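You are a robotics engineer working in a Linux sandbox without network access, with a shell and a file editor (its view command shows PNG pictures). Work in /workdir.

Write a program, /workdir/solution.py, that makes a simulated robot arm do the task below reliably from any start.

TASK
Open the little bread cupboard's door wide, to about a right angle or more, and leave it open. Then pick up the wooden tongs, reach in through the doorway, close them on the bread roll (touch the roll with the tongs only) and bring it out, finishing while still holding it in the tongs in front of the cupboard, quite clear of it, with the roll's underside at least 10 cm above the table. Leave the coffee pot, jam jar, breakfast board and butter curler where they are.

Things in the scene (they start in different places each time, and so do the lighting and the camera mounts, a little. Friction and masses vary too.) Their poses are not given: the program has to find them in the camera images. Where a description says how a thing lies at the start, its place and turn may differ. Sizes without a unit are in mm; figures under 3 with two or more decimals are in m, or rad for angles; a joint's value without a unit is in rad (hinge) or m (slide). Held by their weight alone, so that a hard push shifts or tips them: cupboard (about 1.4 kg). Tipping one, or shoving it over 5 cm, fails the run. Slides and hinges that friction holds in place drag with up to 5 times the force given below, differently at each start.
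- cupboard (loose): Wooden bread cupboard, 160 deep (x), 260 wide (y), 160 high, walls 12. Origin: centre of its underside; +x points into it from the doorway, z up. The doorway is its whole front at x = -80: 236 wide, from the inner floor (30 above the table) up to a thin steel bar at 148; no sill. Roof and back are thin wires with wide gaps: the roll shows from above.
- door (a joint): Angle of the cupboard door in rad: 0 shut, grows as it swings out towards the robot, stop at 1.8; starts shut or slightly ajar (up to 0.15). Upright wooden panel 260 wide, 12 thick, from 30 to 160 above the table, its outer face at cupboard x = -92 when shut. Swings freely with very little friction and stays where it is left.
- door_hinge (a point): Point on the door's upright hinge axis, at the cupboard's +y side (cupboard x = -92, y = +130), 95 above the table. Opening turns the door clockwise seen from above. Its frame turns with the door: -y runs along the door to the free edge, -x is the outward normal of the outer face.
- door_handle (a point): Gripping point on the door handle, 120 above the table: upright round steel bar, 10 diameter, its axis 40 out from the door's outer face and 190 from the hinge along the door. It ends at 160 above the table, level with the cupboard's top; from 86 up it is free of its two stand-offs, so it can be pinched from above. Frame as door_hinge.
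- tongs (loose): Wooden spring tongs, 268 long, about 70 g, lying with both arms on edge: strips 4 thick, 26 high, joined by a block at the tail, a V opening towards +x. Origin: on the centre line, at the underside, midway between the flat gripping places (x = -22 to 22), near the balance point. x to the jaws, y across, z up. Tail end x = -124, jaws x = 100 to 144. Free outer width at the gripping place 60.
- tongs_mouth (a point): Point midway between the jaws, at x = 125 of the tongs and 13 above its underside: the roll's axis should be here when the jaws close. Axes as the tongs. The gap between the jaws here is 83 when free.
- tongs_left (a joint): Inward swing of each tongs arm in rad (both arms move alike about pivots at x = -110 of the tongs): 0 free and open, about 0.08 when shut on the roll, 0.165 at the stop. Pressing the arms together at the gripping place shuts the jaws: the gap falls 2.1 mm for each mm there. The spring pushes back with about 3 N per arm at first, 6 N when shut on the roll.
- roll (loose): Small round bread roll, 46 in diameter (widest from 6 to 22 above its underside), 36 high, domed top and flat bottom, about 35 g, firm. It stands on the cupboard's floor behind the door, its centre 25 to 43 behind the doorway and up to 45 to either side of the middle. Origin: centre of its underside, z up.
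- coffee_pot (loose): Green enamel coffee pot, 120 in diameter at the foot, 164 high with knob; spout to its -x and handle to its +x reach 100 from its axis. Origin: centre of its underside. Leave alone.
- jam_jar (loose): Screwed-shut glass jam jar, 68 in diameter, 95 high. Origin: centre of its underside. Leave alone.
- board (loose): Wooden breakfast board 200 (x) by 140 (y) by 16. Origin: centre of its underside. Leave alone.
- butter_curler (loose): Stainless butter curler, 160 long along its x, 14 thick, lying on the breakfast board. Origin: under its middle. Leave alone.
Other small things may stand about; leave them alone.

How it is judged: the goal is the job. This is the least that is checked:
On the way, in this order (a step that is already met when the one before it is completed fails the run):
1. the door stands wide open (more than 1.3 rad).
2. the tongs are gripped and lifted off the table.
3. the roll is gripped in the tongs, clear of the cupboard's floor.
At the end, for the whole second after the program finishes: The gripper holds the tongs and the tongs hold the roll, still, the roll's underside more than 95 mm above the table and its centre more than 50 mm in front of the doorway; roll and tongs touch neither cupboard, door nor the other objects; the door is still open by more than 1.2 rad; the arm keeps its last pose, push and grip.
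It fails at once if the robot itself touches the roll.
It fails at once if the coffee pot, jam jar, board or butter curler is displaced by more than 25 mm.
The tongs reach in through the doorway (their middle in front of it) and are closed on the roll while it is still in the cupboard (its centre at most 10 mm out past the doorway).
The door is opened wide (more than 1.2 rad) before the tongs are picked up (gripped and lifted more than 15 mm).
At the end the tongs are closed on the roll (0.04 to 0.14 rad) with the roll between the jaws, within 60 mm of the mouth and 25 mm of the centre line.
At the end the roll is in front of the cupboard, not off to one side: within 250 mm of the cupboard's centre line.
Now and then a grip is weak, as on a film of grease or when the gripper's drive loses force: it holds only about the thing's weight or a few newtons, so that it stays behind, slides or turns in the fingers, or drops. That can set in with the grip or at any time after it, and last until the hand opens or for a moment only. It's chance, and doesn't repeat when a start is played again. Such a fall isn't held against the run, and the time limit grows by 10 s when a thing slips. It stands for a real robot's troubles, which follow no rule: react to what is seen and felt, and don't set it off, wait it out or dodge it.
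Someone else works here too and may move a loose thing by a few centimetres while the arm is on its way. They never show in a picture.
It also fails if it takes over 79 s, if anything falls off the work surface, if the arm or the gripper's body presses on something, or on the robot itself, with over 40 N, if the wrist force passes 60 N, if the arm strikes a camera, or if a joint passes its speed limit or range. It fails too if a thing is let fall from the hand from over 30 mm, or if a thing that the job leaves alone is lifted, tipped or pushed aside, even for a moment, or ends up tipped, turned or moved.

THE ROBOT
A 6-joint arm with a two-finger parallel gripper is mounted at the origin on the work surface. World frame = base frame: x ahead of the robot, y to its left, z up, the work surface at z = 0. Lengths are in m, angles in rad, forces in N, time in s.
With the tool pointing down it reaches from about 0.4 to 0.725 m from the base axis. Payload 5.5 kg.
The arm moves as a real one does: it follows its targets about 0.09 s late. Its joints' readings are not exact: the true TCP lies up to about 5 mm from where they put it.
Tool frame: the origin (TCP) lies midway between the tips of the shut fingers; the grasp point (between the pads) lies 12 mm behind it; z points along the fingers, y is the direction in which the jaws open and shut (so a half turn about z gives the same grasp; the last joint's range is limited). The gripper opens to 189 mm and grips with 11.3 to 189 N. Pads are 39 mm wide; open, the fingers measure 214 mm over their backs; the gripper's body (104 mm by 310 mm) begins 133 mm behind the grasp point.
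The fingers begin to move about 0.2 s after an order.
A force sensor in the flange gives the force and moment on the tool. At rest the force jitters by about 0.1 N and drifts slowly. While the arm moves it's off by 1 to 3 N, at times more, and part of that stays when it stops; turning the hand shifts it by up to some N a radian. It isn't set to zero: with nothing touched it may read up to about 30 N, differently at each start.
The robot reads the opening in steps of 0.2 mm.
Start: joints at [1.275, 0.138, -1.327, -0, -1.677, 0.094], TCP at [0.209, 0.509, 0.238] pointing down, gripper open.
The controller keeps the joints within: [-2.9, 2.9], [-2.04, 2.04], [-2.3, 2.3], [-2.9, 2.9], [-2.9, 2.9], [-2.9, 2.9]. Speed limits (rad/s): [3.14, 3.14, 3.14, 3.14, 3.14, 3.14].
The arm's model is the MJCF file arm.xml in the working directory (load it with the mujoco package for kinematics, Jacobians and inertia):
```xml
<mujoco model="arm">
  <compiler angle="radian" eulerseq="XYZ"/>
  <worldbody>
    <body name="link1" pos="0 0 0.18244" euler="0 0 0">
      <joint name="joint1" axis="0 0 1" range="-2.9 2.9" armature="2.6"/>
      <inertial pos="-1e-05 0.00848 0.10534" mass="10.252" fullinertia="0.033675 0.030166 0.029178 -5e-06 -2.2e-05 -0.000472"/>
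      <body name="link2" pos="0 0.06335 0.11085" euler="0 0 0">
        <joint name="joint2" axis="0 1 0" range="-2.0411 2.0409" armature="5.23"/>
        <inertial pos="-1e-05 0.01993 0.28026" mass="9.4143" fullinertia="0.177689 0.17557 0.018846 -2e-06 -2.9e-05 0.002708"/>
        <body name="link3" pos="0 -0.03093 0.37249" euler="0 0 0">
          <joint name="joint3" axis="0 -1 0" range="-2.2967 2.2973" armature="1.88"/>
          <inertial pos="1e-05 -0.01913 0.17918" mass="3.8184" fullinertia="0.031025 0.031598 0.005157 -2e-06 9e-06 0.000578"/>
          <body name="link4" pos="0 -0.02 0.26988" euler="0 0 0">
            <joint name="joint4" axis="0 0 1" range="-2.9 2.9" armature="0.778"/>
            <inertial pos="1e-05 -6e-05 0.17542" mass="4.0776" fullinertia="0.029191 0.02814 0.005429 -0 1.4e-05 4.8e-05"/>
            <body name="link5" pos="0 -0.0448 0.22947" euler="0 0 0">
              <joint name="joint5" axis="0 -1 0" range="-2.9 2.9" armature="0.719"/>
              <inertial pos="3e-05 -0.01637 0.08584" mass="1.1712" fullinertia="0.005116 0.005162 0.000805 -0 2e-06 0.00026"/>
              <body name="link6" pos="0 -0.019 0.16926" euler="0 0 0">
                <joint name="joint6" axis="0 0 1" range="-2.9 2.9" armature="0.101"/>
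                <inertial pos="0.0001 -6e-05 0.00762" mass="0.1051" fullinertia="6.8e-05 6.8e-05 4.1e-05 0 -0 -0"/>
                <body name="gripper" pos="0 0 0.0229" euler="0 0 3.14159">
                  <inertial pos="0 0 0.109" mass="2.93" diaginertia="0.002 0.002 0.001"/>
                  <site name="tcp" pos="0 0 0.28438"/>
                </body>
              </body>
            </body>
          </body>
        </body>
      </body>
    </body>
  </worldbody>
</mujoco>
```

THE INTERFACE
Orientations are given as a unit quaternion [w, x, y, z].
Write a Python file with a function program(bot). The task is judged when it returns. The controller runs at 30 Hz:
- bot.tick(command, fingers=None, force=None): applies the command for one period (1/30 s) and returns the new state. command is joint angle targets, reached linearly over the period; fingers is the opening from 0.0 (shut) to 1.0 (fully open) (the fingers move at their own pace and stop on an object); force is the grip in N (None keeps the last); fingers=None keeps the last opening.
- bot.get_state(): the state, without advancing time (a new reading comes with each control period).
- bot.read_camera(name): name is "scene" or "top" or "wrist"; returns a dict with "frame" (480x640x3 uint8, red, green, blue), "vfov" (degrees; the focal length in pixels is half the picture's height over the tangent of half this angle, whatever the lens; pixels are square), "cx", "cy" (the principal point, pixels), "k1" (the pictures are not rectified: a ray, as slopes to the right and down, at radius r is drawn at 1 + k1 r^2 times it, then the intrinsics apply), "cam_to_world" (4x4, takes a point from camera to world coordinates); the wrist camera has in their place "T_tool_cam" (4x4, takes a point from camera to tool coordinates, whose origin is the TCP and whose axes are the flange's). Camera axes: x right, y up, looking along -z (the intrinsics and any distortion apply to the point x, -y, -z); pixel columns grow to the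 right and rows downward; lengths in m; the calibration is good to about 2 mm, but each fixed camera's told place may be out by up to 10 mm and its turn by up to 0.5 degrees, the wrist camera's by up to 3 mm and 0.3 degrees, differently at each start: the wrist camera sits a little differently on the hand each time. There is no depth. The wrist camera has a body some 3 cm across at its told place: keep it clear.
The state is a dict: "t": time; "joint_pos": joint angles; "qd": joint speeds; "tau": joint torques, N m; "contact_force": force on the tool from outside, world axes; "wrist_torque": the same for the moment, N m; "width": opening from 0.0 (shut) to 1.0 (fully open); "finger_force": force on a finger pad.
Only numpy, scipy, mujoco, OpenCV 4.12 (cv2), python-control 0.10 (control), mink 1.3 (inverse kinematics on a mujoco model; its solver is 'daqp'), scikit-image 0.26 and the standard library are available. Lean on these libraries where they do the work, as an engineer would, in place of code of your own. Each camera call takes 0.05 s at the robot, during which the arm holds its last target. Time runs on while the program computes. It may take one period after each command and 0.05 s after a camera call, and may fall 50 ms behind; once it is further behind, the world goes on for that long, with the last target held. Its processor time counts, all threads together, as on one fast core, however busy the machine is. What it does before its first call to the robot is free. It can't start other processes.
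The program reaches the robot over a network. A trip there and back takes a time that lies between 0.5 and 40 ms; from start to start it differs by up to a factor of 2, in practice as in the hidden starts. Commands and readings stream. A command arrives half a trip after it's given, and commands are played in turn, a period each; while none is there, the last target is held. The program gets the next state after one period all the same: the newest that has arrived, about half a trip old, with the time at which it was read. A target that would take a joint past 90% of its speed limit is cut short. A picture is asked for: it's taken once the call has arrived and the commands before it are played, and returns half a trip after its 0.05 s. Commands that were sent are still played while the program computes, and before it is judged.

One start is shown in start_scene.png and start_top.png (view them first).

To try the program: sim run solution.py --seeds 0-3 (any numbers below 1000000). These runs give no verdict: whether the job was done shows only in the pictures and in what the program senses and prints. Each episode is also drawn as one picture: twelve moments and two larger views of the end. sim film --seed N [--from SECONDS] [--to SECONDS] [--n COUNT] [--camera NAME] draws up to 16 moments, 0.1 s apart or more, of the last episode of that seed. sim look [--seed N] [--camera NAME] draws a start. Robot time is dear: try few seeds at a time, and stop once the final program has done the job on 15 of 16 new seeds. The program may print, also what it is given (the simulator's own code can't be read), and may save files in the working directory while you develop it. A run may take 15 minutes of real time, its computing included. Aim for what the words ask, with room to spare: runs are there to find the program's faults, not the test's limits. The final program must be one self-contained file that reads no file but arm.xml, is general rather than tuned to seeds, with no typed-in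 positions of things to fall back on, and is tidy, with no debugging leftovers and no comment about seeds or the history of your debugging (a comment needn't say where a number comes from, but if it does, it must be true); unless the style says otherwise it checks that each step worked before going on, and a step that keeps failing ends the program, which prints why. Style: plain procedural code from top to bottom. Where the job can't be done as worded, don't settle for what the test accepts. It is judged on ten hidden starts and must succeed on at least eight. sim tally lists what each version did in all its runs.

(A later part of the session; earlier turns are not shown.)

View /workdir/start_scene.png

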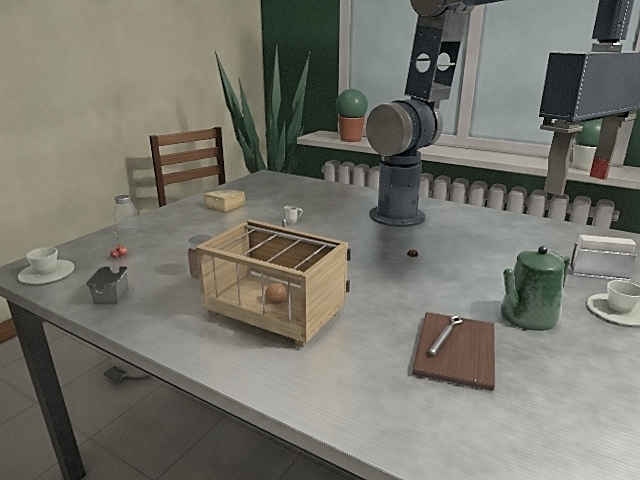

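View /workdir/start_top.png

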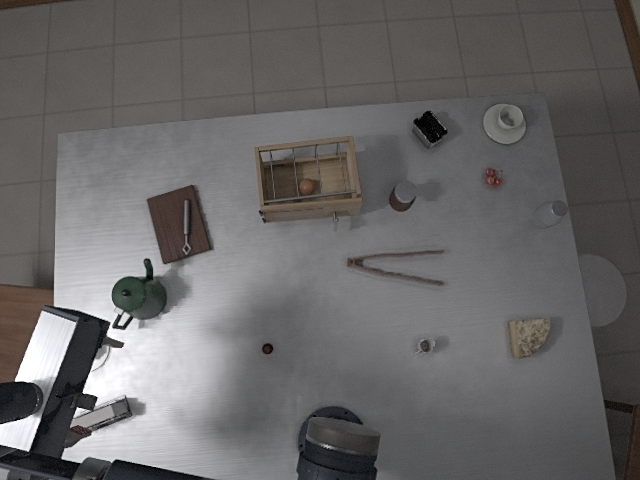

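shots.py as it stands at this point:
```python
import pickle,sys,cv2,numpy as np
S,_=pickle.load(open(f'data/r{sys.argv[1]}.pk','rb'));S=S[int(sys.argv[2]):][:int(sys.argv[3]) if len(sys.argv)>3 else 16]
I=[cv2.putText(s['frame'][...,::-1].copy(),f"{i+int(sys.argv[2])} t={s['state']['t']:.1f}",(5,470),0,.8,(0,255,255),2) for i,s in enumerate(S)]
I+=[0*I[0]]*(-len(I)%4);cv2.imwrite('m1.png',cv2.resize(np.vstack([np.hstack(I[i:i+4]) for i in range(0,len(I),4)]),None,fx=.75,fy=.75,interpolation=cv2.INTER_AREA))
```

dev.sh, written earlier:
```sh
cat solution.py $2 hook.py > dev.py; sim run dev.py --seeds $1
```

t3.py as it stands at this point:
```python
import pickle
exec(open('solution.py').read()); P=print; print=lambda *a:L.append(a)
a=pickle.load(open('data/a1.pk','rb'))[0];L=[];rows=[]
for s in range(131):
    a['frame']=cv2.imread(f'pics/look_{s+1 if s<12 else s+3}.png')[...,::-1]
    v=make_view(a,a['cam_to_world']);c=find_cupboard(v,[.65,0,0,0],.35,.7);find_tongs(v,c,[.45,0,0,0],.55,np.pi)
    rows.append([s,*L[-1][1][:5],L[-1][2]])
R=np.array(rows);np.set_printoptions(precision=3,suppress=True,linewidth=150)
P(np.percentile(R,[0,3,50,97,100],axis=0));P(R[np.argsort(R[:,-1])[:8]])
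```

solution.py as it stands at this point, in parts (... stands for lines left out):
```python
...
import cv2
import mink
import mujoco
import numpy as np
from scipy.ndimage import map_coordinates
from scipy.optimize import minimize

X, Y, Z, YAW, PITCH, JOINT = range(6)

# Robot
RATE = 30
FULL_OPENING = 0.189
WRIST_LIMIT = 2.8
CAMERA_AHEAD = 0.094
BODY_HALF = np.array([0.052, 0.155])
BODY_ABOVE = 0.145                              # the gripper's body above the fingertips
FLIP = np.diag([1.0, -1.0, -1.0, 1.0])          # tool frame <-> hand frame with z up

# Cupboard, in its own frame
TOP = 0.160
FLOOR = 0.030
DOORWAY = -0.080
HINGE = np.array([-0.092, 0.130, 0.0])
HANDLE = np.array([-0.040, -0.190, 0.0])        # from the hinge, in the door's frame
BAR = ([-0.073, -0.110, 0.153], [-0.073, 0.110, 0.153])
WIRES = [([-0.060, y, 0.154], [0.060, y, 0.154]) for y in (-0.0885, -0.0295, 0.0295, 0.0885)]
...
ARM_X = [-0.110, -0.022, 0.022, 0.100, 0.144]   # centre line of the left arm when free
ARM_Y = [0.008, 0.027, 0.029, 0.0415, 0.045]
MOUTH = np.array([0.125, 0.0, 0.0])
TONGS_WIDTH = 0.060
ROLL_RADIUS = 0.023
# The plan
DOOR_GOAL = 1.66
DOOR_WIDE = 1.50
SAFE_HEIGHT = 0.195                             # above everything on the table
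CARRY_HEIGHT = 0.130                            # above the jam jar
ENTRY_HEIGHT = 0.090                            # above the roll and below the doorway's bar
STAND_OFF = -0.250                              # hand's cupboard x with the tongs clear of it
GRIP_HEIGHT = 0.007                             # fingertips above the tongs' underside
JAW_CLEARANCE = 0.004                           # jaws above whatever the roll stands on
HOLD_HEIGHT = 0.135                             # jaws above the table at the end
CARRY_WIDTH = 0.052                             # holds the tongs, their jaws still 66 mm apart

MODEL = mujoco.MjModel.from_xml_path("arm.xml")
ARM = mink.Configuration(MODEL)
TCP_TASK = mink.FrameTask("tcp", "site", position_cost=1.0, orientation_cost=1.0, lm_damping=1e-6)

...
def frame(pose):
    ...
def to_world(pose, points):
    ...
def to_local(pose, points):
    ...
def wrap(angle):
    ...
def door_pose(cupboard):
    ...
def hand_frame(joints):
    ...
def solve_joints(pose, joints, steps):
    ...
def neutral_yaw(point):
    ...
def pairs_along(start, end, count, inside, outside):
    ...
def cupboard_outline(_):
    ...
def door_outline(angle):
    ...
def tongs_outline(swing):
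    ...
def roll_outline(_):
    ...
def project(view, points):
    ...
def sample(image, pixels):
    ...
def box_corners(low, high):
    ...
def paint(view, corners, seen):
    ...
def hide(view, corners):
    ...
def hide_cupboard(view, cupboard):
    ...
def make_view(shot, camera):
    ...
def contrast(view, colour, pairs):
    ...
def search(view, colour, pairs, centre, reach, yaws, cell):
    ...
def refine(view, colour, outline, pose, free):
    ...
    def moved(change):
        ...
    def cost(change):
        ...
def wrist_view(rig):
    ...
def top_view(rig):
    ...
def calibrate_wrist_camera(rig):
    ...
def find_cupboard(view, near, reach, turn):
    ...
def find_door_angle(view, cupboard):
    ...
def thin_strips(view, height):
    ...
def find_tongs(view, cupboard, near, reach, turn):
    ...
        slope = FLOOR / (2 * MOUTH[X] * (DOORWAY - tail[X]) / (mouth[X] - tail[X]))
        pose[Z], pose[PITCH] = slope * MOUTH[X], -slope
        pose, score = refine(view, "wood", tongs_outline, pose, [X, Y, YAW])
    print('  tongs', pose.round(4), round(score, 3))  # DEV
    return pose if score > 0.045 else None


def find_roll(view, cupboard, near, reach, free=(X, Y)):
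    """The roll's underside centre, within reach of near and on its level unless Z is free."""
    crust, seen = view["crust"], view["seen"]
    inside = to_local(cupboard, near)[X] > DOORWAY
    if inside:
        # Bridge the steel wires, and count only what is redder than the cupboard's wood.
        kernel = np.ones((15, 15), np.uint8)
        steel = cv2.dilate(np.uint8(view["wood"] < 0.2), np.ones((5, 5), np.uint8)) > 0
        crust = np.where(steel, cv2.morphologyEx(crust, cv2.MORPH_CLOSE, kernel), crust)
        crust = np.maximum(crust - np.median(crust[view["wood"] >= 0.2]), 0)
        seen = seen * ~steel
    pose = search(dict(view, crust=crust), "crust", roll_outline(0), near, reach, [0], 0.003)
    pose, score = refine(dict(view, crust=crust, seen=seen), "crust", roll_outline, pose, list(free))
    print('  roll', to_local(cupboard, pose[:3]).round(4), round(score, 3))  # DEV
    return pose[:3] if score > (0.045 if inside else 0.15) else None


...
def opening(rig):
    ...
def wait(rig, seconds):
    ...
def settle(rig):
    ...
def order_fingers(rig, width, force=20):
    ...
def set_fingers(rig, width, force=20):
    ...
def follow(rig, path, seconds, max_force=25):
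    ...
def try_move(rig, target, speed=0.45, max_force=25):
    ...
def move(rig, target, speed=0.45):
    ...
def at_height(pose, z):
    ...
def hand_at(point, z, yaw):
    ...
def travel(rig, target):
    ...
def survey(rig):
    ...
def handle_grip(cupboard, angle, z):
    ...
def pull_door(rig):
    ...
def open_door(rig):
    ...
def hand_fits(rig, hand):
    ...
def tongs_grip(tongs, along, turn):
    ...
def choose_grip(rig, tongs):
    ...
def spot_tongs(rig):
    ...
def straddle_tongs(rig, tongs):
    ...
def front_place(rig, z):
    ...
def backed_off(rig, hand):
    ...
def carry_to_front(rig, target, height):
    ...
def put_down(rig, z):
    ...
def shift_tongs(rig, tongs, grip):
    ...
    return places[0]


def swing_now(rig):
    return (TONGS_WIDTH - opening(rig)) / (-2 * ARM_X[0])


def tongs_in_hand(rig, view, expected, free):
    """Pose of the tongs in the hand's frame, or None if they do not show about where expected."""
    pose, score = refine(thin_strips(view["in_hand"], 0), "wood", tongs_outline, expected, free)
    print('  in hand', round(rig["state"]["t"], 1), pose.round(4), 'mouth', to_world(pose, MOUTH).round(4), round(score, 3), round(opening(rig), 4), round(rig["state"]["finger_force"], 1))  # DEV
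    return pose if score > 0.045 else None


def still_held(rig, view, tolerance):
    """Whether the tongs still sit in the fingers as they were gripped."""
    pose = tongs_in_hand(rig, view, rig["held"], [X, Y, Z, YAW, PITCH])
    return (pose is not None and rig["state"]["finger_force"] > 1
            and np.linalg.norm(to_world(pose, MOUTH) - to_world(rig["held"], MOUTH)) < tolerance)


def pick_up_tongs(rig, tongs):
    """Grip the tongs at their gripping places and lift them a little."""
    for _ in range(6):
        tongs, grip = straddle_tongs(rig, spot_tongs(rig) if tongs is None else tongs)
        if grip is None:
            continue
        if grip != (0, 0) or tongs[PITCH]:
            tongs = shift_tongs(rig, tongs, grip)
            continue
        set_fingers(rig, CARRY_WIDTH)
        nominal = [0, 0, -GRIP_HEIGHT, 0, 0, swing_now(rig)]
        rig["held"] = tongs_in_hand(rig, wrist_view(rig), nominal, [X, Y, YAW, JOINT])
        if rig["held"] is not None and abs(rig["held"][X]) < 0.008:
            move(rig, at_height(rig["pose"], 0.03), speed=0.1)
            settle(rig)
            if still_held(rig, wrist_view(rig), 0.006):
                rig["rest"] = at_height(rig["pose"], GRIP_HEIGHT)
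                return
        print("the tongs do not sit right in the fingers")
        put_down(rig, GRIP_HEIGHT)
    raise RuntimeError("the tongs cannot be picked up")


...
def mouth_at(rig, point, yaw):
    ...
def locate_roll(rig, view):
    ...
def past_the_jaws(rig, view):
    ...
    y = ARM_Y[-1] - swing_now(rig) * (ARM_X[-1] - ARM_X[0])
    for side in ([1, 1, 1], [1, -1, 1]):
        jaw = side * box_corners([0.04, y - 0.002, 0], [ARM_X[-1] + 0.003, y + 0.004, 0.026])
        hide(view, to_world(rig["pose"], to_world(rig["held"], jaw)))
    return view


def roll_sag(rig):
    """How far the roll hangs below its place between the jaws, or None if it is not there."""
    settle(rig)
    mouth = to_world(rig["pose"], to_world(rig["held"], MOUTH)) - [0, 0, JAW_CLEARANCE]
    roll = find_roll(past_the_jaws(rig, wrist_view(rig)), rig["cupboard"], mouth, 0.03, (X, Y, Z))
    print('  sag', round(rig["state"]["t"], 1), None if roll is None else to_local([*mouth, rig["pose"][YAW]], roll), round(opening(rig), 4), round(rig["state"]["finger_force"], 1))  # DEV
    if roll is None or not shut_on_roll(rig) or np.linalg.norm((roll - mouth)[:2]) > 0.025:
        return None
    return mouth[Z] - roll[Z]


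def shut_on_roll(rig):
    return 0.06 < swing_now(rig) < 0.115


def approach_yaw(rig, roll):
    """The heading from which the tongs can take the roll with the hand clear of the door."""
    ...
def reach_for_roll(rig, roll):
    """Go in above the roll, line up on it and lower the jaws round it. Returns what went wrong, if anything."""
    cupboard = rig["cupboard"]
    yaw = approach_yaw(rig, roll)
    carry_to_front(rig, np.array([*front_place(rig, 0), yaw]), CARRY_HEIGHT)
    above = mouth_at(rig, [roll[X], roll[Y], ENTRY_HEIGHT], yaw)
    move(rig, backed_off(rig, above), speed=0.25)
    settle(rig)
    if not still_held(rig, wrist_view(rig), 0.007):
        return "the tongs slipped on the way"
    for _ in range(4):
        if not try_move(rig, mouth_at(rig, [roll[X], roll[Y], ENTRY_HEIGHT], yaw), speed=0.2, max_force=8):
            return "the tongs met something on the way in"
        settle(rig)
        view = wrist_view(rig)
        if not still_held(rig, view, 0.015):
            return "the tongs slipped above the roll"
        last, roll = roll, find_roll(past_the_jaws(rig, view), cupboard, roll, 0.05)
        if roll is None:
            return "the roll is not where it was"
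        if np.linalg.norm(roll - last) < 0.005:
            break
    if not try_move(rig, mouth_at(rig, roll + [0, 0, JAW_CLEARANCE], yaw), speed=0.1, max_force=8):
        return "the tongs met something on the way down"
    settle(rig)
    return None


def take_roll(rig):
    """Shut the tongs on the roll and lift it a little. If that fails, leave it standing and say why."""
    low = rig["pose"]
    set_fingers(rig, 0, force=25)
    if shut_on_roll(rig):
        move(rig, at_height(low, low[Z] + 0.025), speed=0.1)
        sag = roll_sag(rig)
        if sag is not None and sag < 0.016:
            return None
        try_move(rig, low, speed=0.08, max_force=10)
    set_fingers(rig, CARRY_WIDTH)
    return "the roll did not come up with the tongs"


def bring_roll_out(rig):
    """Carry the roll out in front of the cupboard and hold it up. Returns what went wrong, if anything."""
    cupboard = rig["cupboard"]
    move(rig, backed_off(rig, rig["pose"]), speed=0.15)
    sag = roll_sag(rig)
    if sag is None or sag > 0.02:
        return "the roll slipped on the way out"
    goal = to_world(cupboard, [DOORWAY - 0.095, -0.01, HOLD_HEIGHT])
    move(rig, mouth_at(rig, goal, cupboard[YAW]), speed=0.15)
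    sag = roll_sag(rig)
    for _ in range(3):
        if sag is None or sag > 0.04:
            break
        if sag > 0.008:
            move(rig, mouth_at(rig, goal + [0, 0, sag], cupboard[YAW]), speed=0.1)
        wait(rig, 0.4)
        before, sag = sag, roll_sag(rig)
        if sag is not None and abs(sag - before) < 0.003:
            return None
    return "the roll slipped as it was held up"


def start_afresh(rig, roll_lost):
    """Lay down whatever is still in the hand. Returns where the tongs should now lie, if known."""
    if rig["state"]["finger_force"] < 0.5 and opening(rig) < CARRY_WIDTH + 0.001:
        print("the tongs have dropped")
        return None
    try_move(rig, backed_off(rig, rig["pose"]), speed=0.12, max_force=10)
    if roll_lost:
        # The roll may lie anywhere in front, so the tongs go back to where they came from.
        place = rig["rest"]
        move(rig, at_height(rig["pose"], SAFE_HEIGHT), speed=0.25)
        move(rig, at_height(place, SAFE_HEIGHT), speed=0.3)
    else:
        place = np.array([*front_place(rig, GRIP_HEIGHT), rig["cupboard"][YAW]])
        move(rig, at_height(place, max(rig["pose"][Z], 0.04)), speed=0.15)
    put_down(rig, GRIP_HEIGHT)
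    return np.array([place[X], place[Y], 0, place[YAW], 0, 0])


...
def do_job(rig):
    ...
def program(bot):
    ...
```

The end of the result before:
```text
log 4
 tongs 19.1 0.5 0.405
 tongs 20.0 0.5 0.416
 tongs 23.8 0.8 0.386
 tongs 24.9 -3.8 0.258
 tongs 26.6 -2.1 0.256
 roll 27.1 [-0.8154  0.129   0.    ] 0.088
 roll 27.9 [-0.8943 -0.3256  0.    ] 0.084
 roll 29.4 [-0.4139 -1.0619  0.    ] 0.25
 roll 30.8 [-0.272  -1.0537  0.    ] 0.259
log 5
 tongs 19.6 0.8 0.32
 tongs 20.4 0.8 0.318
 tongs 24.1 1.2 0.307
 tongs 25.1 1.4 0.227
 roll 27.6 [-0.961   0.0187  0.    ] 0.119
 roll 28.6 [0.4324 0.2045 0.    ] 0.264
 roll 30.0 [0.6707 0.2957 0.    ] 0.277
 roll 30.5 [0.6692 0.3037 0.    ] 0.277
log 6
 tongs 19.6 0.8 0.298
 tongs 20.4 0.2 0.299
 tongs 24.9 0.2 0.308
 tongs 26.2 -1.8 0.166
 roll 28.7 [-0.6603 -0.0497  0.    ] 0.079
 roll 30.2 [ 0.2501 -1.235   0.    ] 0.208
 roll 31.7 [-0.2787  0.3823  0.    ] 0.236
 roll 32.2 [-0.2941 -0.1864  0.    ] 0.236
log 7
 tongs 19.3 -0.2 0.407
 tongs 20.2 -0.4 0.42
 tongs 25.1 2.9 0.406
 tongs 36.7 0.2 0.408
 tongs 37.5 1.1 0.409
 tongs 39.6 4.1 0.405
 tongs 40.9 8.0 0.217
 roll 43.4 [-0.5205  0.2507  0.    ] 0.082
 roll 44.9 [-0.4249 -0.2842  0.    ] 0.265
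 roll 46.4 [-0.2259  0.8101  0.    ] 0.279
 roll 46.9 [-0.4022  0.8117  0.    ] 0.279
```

```bash
cd /workdir; python - <<'E'
s=open('solution.py').read()
def rep(a,b):
    global s
    assert s.count(a)==1,(s.count(a),a);s=s.replace(a,b)
def between(a,b,t):
    global s
    i=s.index(a);j=s.index(b,i);s=s[:i]+t+s[j:]
between('def tongs_in_hand(','def pick_up_tongs','''def tongs_in_hand(rig):
    """Pose of the just gripped tongs in the hand's frame, or None if they are not where they should be."""
    view = thin_strips(wrist_view(rig)["in_hand"], 0)
    pose, score = refine(view, "wood", tongs_outline, [0, 0, -GRIP_HEIGHT, 0, 0, swing_now(rig)], [X, Y, YAW, JOINT])
    print('  in hand', round(rig["state"]["t"], 1), pose.round(4), round(score, 3), round(opening(rig), 4), round(rig["state"]["finger_force"], 1))  # DEV
    return pose if score > 0.08 and abs(pose[X]) < 0.009 and hand_is_full(rig) else None


def hand_is_full(rig):
    return rig["state"]["finger_force"] > 0.5 and opening(rig) > 0.008


def still_held(rig, view, tolerance):
    """Whether the tongs are in the fingers, their mouth within tolerance of the level it was gripped at."""
    view, held = thin_strips(view["in_hand"], 0), rig["held"]
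    outline = tongs_outline(held[JOINT])
    pitches = np.arange(-0.6, 0.9, 0.01)
    scores = [contrast(view, "wood", to_world([*held[:PITCH], pitch], outline)) for pitch in pitches]
    print('  droop', round(rig["state"]["t"], 1), round(pitches[np.argmax(scores)] * 125, 1), round(max(scores), 3), round(opening(rig), 4), round(rig["state"]["finger_force"], 1))  # DEV
    return hand_is_full(rig) and max(scores) > 0.08 and abs(pitches[np.argmax(scores)]) * MOUTH[X] < tolerance


''')
between('        nominal = [0, 0','            move(rig, at_height(rig["pose"], 0.03)','''        rig["held"] = tongs_in_hand(rig)
        if rig["held"] is not None:
''')
rep('still_held(rig, wrist_view(rig), 0.006)','still_held(rig, wrist_view(rig), 0.007)')
rep('''    if not still_held(rig, wrist_view(rig), 0.007):
        return "the tongs slipped on''','''    if not still_held(rig, wrist_view(rig), 0.011):
        return "the tongs slipped on''')
rep('still_held(rig, view, 0.015)','still_held(rig, view, 0.018)')
rep(', free=(X, Y)):\n    """The roll\'s underside centre, within reach of near and on its level unless Z is free."""','):\n    """The roll\'s underside centre, within reach of near and on its level."""')
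rep('list(free))','[X, Y])')
between('def roll_sag(','def shut_on_roll','''def roll_in_jaws(rig):
    """How far ahead of the fingers the gripped roll appears, or None if it is not between the jaws."""
    settle(rig)
    mouth = to_world(rig["pose"], to_world(rig["held"], MOUTH)) - [0, 0, JAW_CLEARANCE]
    roll = find_roll(past_the_jaws(rig, wrist_view(rig)), rig["cupboard"], mouth, 0.03)
    print('  jaws', round(rig["state"]["t"], 1), None if roll is None else to_local(rig["pose"], roll), round(opening(rig), 4), round(rig["state"]["finger_force"], 1))  # DEV
    if roll is None or not shut_on_roll(rig) or np.linalg.norm(roll - mouth) > 0.025:
        return None
    return to_local(rig["pose"], roll)[X]


def roll_sag(rig):
    """How far the roll has sunk since it was gripped; infinite if it is gone.

    As the tongs pivot between the pads, the roll appears to draw nearer to the fingers.
    """
    ahead = roll_in_jaws(rig)
    if ahead is None:
        return np.inf
    pitch, arm = np.linspace(0, 1, 50), rig["roll_ahead"]
    shrink = CAMERA_ABOVE / (CAMERA_ABOVE + arm * np.sin(pitch))
    appears = CAMERA_AHEAD + (arm * np.cos(pitch) - CAMERA_AHEAD) * shrink
    return np.interp(-ahead, -appears, arm * np.sin(pitch))


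''')
rep('''    if shut_on_roll(rig):
        move(rig, at_height(low, low[Z] + 0.025), speed=0.1)
        sag = roll_sag(rig)
        if sag is not None and sag < 0.016:
''','''    rig["roll_ahead"] = roll_in_jaws(rig)
    if rig["roll_ahead"] is not None:
        move(rig, at_height(low, low[Z] + 0.032), speed=0.1)
        if roll_sag(rig) < 0.018:
''')
rep('''    sag = roll_sag(rig)
    if sag is None or sag > 0.02:
''','''    if roll_sag(rig) > 0.025:
''')
rep('if sag is None or sag > 0.04:','if sag > 0.045:')
rep('if sag > 0.008:','if sag > 0.010:')
rep('if sag is not None and abs(sag - before) < 0.003:','if abs(sag - before) < 0.005:')
rep('CAMERA_AHEAD = 0.094\n','CAMERA_AHEAD = 0.094                            # the wrist camera from the gripped tongs\nCAMERA_ABOVE = 0.240\n')
rep('HOLD_HEIGHT = 0.135','HOLD_HEIGHT = 0.140');rep('JAW_CLEARANCE = 0.004','JAW_CLEARANCE = 0.005');rep('GRIP_HEIGHT = 0.007','GRIP_HEIGHT = 0.008')
rep('''if rig["state"]["finger_force"] < 0.5 and opening(rig) < CARRY_WIDTH + 0.001:''','if not hand_is_full(rig):')
open('solution.py','w').write(s)
E
for s in 16 123 82 34; do bash dev.sh $s; done
```

```text
seed 16: ran (45.01 s, 0.88 s of it while the program computed)
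  peaks (forces smoothed over 0.04 s; joint_speed as a share of its limit): {'wrist_N': 8.4, 'joint_speed': 0.62}; upsets: ['tongs was moved 20 mm at 4.7 s']
  printed:
      mount [ 0.0011  0.0006 -0.    ]
      tongs [ 0.5347 -0.2007  0.      1.3487  0.      0.    ] 0.157
      survey 3.8 [ 0.7379 -0.0618  0.     -0.0565  0.      0.    ] 0.115
      again [ 0.7401 -0.0611  0.     -0.0522  0.      0.    ]
      handle 0.009682541366143403 12.000072598457336 [ 4.3 -0.6  4.5]
      survey 13.7 [ 0.7376 -0.062   0.     -0.0501  0.      0.    ] 1.6500000000000001
      roll [-0.0449 -0.0432  0.03  ] 0.089
      tongs [ 0.5617 -0.2     0.      1.3534  0.      0.    ] 0.292
      tongs [ 0.5603 -0.2008  0.      1.3533  0.      0.    ] 0.352
    laying the tongs down where they can be gripped properly
      tongs [ 0.4868 -0.1114  0.     -0.0476  0.      0.    ] 0.288
      tongs [ 0.4861 -0.1109  0.     -0.0493  0.      0.    ] 0.343
      in hand 33.8 [ 0.0018 -0.0006 -0.008   0.0019  0.      0.0294] 0.37 0.0521 3.9
      droop 34.6 0.0 0.383 0.0521 3.7
      droop 36.9 0.0 0.353 0.0521 3.7
      droop 38.0 -3.7 0.26 0.0521 3.7
      roll [-0.0466 -0.0417  0.03  ] 0.116
      roll [-0.0462 -0.0404  0.03  ] 0.097
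      jaws 39.7 [ 0.1272  0.0009 -0.013 ] 0.0422 25.0
      roll [-0.0474 -0.0404  0.062 ] 0.102
      jaws 40.6 [ 0.1259  0.0009 -0.013 ] 0.0422 25.0
      roll [-0.1224 -0.0415  0.062 ] 0.199
      jaws 41.8 [ 0.1276 -0.0002 -0.013 ] 0.0422 25.0
      roll [-0.174  -0.0104  0.135 ] 0.24
      jaws 43.2 [ 0.1278 -0.0007 -0.013 ] 0.0422 25.0
      roll [-0.174  -0.0104  0.135 ] 0.24
      jaws 43.7 [ 0.1277 -0.0007 -0.013 ] 0.0422 25.0
    holding the roll in the tongs, door open by 1.65 rad
    log 8
seed 16 drawn, picture: /workdir/pics/film_11_16.png
1 run
seed 123: ran (36.91 s, 0.69 s of it while the program computed)
  peaks (forces smoothed over 0.04 s; joint_speed as a share of its limit): {'wrist_N': 6.66, 'joint_speed': 0.62}; upsets: ['tongs was moved 18 mm at 4.4 s']
  printed:
      mount [-0.0003  0.0013 -0.    ]
      tongs [ 0.5682 -0.2237  0.     -1.3151  0.      0.    ] 0.1
      survey 3.6 [ 0.7484 -0.0718  0.     -0.1129  0.      0.    ] 0.135
      again [ 0.7488 -0.0713  0.     -0.1097  0.      0.    ]
      handle 0.009682541366143403 12.000092715024948 [-11.2  -3.8  -3.9]
      survey 13.3 [ 0.7478 -0.0718  0.     -0.1081  0.      0.    ] 1.645
      roll [-0.034  0.002  0.03 ] 0.115
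      tongs [ 0.5725 -0.2421  0.     -1.3112  0.      0.    ] 0.26
      tongs [ 0.5716 -0.2405  0.     -1.3112  0.      0.    ] 0.3
    laying the tongs down where they can be gripped properly
      tongs [ 0.4405 -0.1717  0.      0.7853  0.      0.    ] 0.073
      tongs [ 0.4842 -0.1868  0.      1.2373  0.      0.    ] 0.026
      tongs [ 0.5455  0.1438  0.     -0.058   0.      0.    ] 0.05
    giving up: the tongs lie where the hand cannot get at them
    log 9
seed 123 drawn, picture: /workdir/pics/film_12_123.png
1 run
seed 82: ran (47.05 s, 0.62 s of it while the program computed)
  peaks (forces smoothed over 0.04 s; joint_speed as a share of its limit): {'wrist_N': 5.86, 'joint_speed': 0.63}; upsets: ['tongs was moved 34 mm at 14.7 s']
  printed:
      mount [-0.0009  0.0002 -0.    ]
      tongs [ 0.4541 -0.351   0.      2.569   0.      0.    ] 0.092
      survey 3.3 [0.759  0.0804 0.     0.1702 0.     0.    ] 0.075
      again [0.7596 0.0816 0.     0.1762 0.     0.    ]
      handle 0.009682541366143403 12.000381052494049 [0.9 0.1 4.8]
      survey 13.3 [0.7572 0.0799 0.     0.1744 0.     0.    ] 1.6500000000000001
      roll [-0.0466  0.0393  0.03  ] 0.103
      tongs [ 0.4491 -0.381   0.      2.5666  0.      0.    ] 0.221
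      tongs [ 0.4505 -0.3807  0.      2.5724  0.      0.    ] 0.282
    laying the tongs down where they can be gripped properly
      tongs [ 0.5221 -0.0244  0.      0.4776  0.      0.    ] 0.244
      tongs [ 0.52   -0.0246  0.      0.475   0.      0.    ] 0.271
      in hand 36.2 [ 0.0041 -0.0004 -0.008  -0.0002  0.      0.0281] 0.313 0.0521 3.9
      droop 37.0 1.3 0.321 0.0521 3.8
      droop 39.1 0.0 0.302 0.0521 3.8
      droop 40.1 0.0 0.205 0.0521 3.8
      roll [-0.0494  0.04    0.03  ] 0.112
      roll [-0.0496  0.0359  0.03  ] 0.073
      jaws 41.9 [ 0.1281 -0.0044 -0.013 ] 0.0424 25.0
      roll [-0.0534  0.0451  0.062 ] 0.064
      jaws 42.7 [ 0.1262  0.0054 -0.013 ] 0.0424 25.0
      roll [-0.1223  0.0402  0.062 ] 0.247
      jaws 43.9 [ 0.1301 -0.0004 -0.013 ] 0.0424 25.0
      roll [-0.1738 -0.0098  0.135 ] 0.266
      jaws 45.2 [ 0.1303 -0.0002 -0.013 ] 0.0424 25.0
      roll [-0.1739 -0.0098  0.135 ] 0.265
      jaws 45.8 [ 0.1302 -0.0002 -0.013 ] 0.0424 25.0
    holding the roll in the tongs, door open by 1.65 rad
    log 10
seed 82 drawn, picture: /workdir/pics/film_13_82.png
1 run
seed 34: ran (32.54 s, 0.44 s of it while the program computed)
  peaks (forces smoothed over 0.04 s; joint_speed as a share of its limit): {'wrist_N': 4.04, 'joint_speed': 0.62}
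  printed:
      mount [ 0.0009 -0.0006 -0.    ]
      tongs [ 0.3939 -0.3226  0.      0.4505  0.      0.    ] 0.094
      survey 3.0 [0.641  0.0551 0.     0.0564 0.     0.    ] 0.09
      again [0.6432 0.0571 0.     0.0646 0.     0.    ]
      handle 0.009682541366143403 12.000397145748138 [-9.1  2.1  8.4]
      survey 13.0 [0.6398 0.055  0.     0.0569 0.     0.    ] 1.625
      roll [ 0.0118 -0.0444  0.03  ] 0.101
      tongs [ 0.3902 -0.3169  0.      0.4521  0.      0.    ] 0.287
      tongs [ 0.3886 -0.3164  0.      0.4537  0.      0.    ] 0.326
      in hand 19.0 [ 0.0023 -0.0009 -0.008  -0.0025  0.      0.0297] 0.371 0.0521 4.0
      droop 19.9 1.3 0.374 0.0521 4.0
      droop 23.3 2.5 0.356 0.0521 4.0
      droop 24.8 7.5 0.144 0.0521 4.0
      roll [ 0.0113 -0.0433  0.03  ] 0.117
      roll [ 0.0112 -0.0428  0.03  ] 0.112
      jaws 26.6 [ 0.1271 -0.0007 -0.013 ] 0.0424 26.5
      roll [ 0.0101 -0.0432  0.062 ] 0.106
      jaws 27.4 [ 0.126 -0.001 -0.013] 0.0424 25.0
      roll [-0.123  -0.0428  0.062 ] 0.281
      jaws 29.3 [ 0.127  -0.0007 -0.013 ] 0.0424 25.0
      roll [-0.1753 -0.0095  0.135 ] 0.292
      jaws 30.7 [ 0.127  -0.0007 -0.013 ] 0.0424 25.0
      roll [-0.175  -0.0101  0.135 ] 0.293
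      jaws 31.2 [ 0.1273 -0.0013 -0.013 ] 0.0424 25.0
    holding the roll in the tongs, door open by 1.62 rad
    log 11
seed 34 drawn, picture: /workdir/pics/film_14_34.png
1 run
```

```bash
cd /workdir; python shots.py 9 4 8; sim film --seed 123 --from 17 --to 28 --n 16 --camera wrist
```

View /workdir/m1.png

```text
picture: /workdir/pics/part_1_123.png
```

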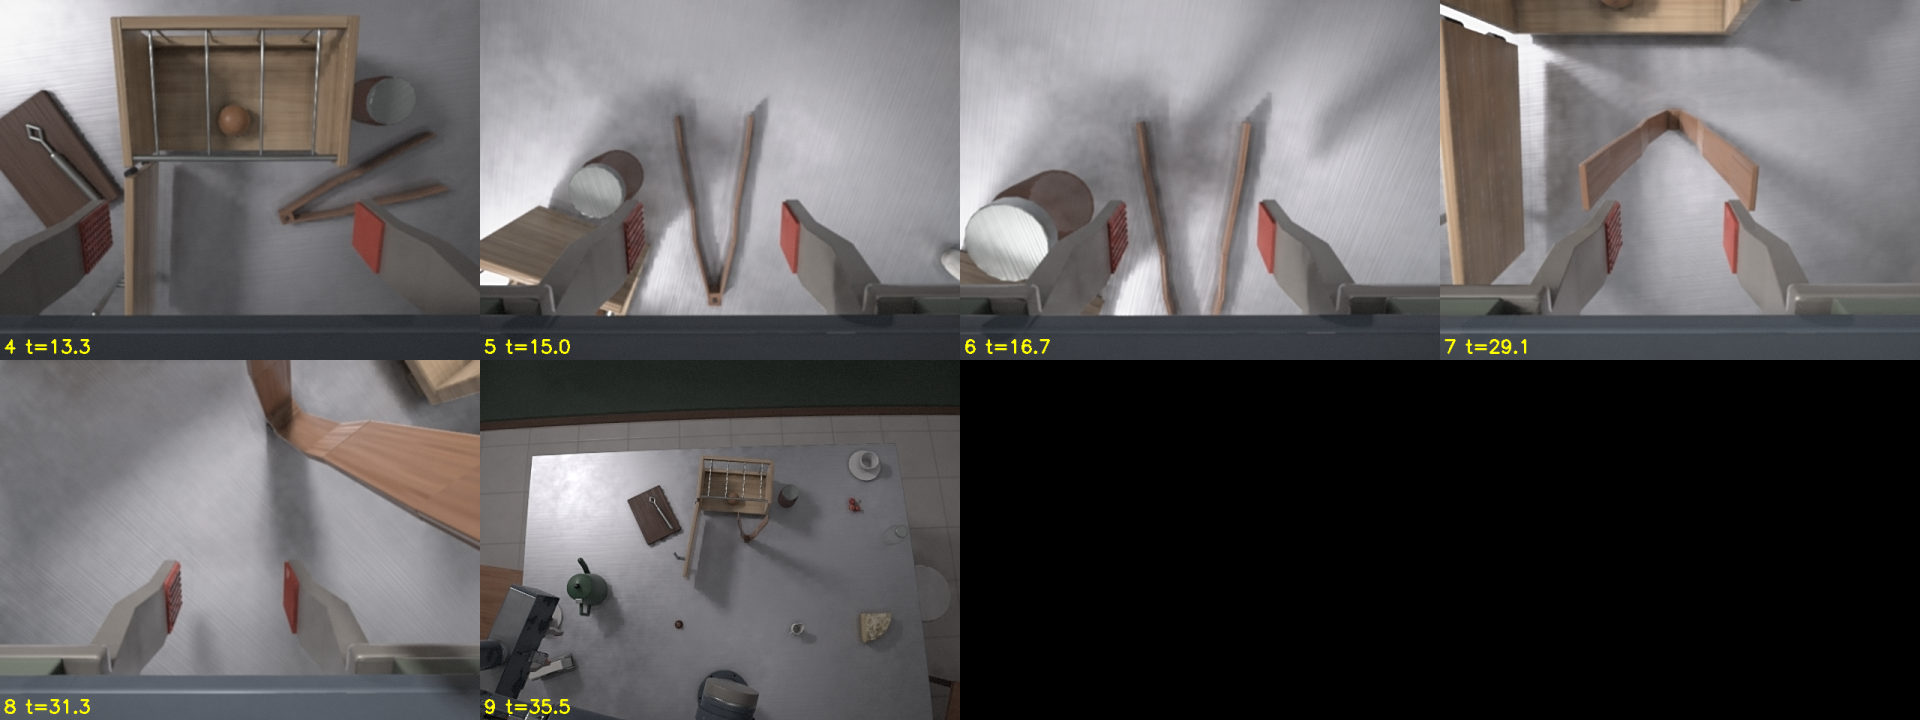

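View /workdir/pics/part_1_123.png

```bash
cd /workdir; python -c "
import pickle,numpy as np
for n in (9,8):
  _,S=pickle.load(open(f'data/r{n}.pk','rb'))
  print([(round(s['t'],1),round(s['width']*189,1),round(s['finger_force'],1)) for s in S[::12] if 17<s['t']<29])"
```

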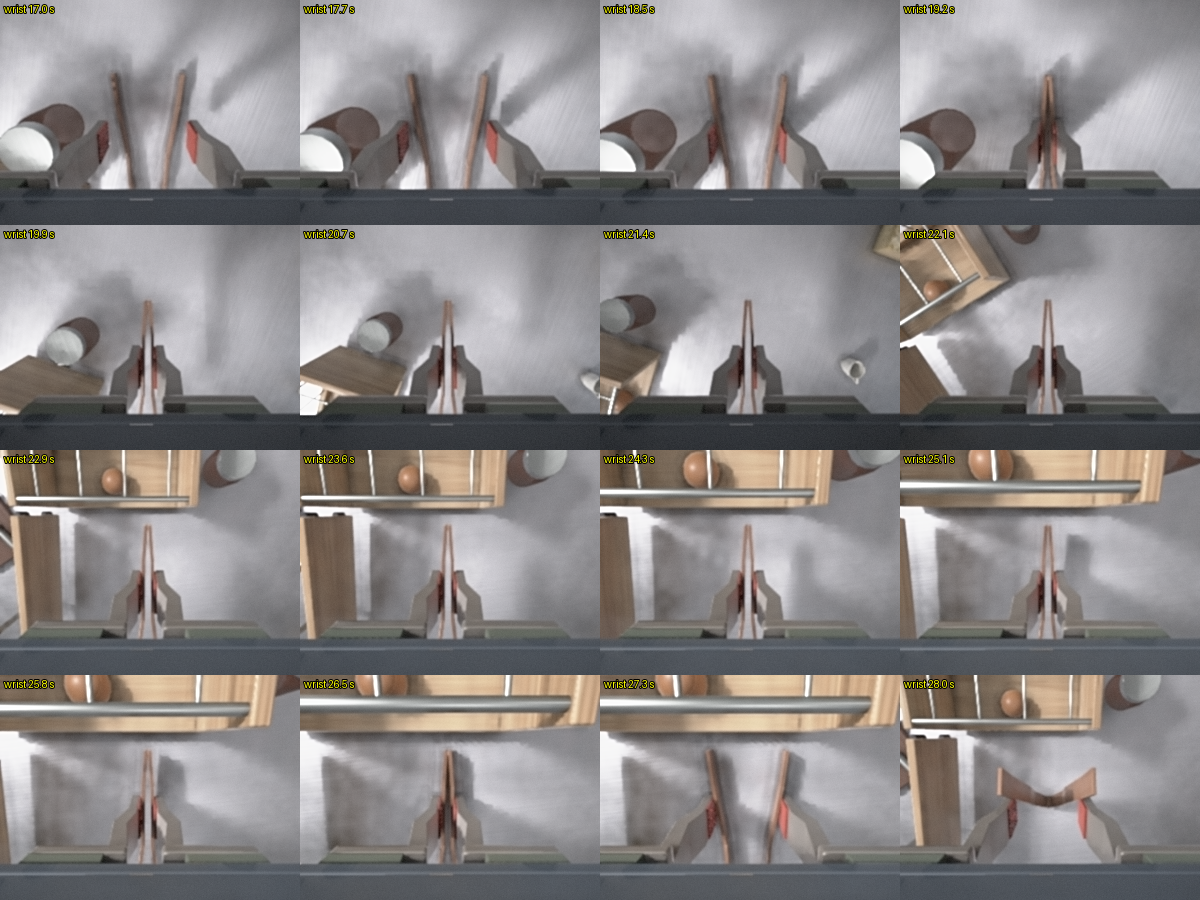

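```text
[(17.3, 101.9, 0.0), (17.7, 101.9, 0.0), (18.1, 101.9, 0.0), (18.5, 85.3, 0.0), (18.9, 15.2, 25.0), (19.3, 15.2, 25.0), (19.7, 15.2, 25.0), (20.1, 15.2, 25.0), (20.5, 15.2, 25.0), (20.9, 15.2, 25.0), (21.3, 15.2, 25.0), (21.7, 15.2, 25.0), (22.1, 15.2, 24.9), (22.5, 15.2, 25.0), (22.9, 15.2, 25.0), (23.3, 15.2, 25.0), (23.7, 15.2, 25.0), (24.1, 15.2, 25.0), (24.5, 15.2, 25.0), (24.9, 15.2, 25.0), (25.3, 15.2, 25.0), (25.7, 15.2, 25.0), (26.1, 15.2, 25.0), (26.5, 15.2, 20.0), (26.9, 79.1, 1.8), (27.3, 82.1, 1.3), (27.7, 79.8, 1.7), (28.1, 79.8, 1.6), (28.5, 79.8, 0.0), (28.9, 79.8, 0.0)]
[(17.1, 72.6, 0.0), (17.5, 72.6, 0.0), (18.0, 72.6, 0.0), (18.4, 72.6, 0.0), (18.8, 72.6, 0.0), (19.2, 72.6, 0.0), (19.6, 25.8, 25.0), (20.0, 25.8, 25.0), (20.4, 25.8, 25.0), (20.8, 25.8, 25.0), (21.2, 25.8, 25.0), (21.6, 25.8, 25.0), (22.0, 25.8, 25.0), (22.4, 25.8, 25.0), (22.8, 25.8, 24.9), (23.2, 25.8, 25.0), (23.6, 25.8, 25.0), (24.0, 25.8, 25.0), (24.4, 25.8, 25.0), (24.8, 25.8, 25.0), (25.2, 25.8, 25.0), (25.6, 25.8, 25.0), (26.0, 25.8, 25.0), (26.4, 25.8, 25.0), (26.8, 25.8, 25.0), (27.2, 25.8, 25.0), (27.6, 58.8, 0.0), (28.0, 82.1, 0.0), (28.4, 79.8, 0.0), (28.8, 79.8, 0.0)]
```

```bash
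cd /workdir; cat > t5.py <<'E'
import pickle
exec(open('solution.py').read()); P=print; print=lambda *a:0
def jar_outline(b):
    t=np.linspace(-1.3,1.3,24);ring=np.stack([np.cos(t),np.sin(t),0*t],1)
    return np.concatenate([np.stack([ring*.027,ring*.039],1)+[0,0,.006],np.stack([ring*.040,ring*.028],1)+[0,0,.085]])
a=pickle.load(open('data/a1.pk','rb'))[0];rows=[];ims=[]
for s in range(131):
    a['frame']=cv2.imread(f'pics/look_{s+1 if s<12 else s+3}.png')[...,::-1]
    v=make_view(a,a['cam_to_world']);c=find_cupboard(v,[.65,0,0,0],.35,.7);g=find_tongs(v,c,[.45,0,0,0],.55,np.pi)
    hide_cupboard(v,c);hide(v,to_world(g,box_corners([-.13,-.02,0],[-.1,.02,.026])+0))
    G=np.stack(np.meshgrid(np.arange(.52,.78,.005),np.arange(-.47,-.15,.005),[0]),-1).reshape(-1,3)
    o=to_world([0,0,0,2.4],jar_outline(0));px=project(v,G[:,None,None]+o);val=sample(v['crust']*v['seen'],px);d=val[...,0]-val[...,1]
    sc=np.minimum(d[:,:24].mean(1),d[:,24:].mean(1));j=G[sc.argmax()];l=to_local(g,j)
    cl=np.linalg.norm(np.maximum(abs(l[:2])-[.02,.06],0))-.034
    rows.append([s,*j[:2],sc.max(),*l[:2],cl]);u=project(v,g[:3]).astype(int);im=a['frame'].copy();cv2.circle(im,project(v,j).astype(int),2,(0,255,0),-1);ims.append(im[u[1]-80:u[1]+80,u[0]-80:u[0]+80])
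R=np.array(rows);np.set_printoptions(precision=3,suppress=True,linewidth=150);k=np.argsort(R[:,-1])[:16]
P(np.percentile(R,[0,3,50,97,100],axis=0));P(R[k])
cv2.imwrite('m1.png',cv2.resize(np.vstack([np.hstack([ims[i] for i in k[r:r+8]]) for r in (0,8)])[...,::-1],None,fx=1.5,fy=1.5))
E
python t5.py
```

View /workdir/m1.png

```text
[[  0.      0.525  -0.47    0.033  -0.222  -0.309  -0.034]
 [  3.9     0.548  -0.441   0.04   -0.209  -0.238  -0.032]
 [ 65.      0.645  -0.295   0.071   0.051   0.019   0.103]
 [126.1     0.735  -0.194   0.108   0.228   0.256   0.207]
 [130.      0.74   -0.165   0.126   0.291   0.322   0.237]]
[[  1.      0.55   -0.42    0.067   0.015   0.048  -0.034]
 [ 58.      0.56   -0.255   0.04    0.016  -0.051  -0.034]
 [102.      0.565  -0.37    0.053  -0.01   -0.006  -0.034]
 [125.      0.53   -0.29    0.042  -0.011  -0.007  -0.034]
 [ 87.      0.58   -0.31    0.059   0.023  -0.05   -0.031]
 [ 59.      0.53   -0.17    0.058   0.025  -0.053  -0.029]
 [ 66.      0.565  -0.26    0.049   0.049   0.01   -0.005]
 [ 31.      0.64   -0.34    0.078  -0.027  -0.093  -0.   ]
 [ 25.      0.565  -0.365   0.033  -0.062  -0.001   0.008]
 [ 83.      0.59   -0.39    0.07   -0.042   0.098   0.01 ]
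 [ 71.      0.68   -0.26    0.051  -0.03    0.107   0.014]
 [126.      0.63   -0.305   0.082  -0.051  -0.102   0.018]
 [ 55.      0.63   -0.28    0.064  -0.07    0.084   0.021]
 [ 69.      0.525  -0.32    0.05    0.077  -0.059   0.023]
 [  6.      0.55   -0.4     0.05   -0.059   0.107   0.027]
 [ 75.      0.63   -0.41    0.107  -0.014   0.122   0.028]]
```

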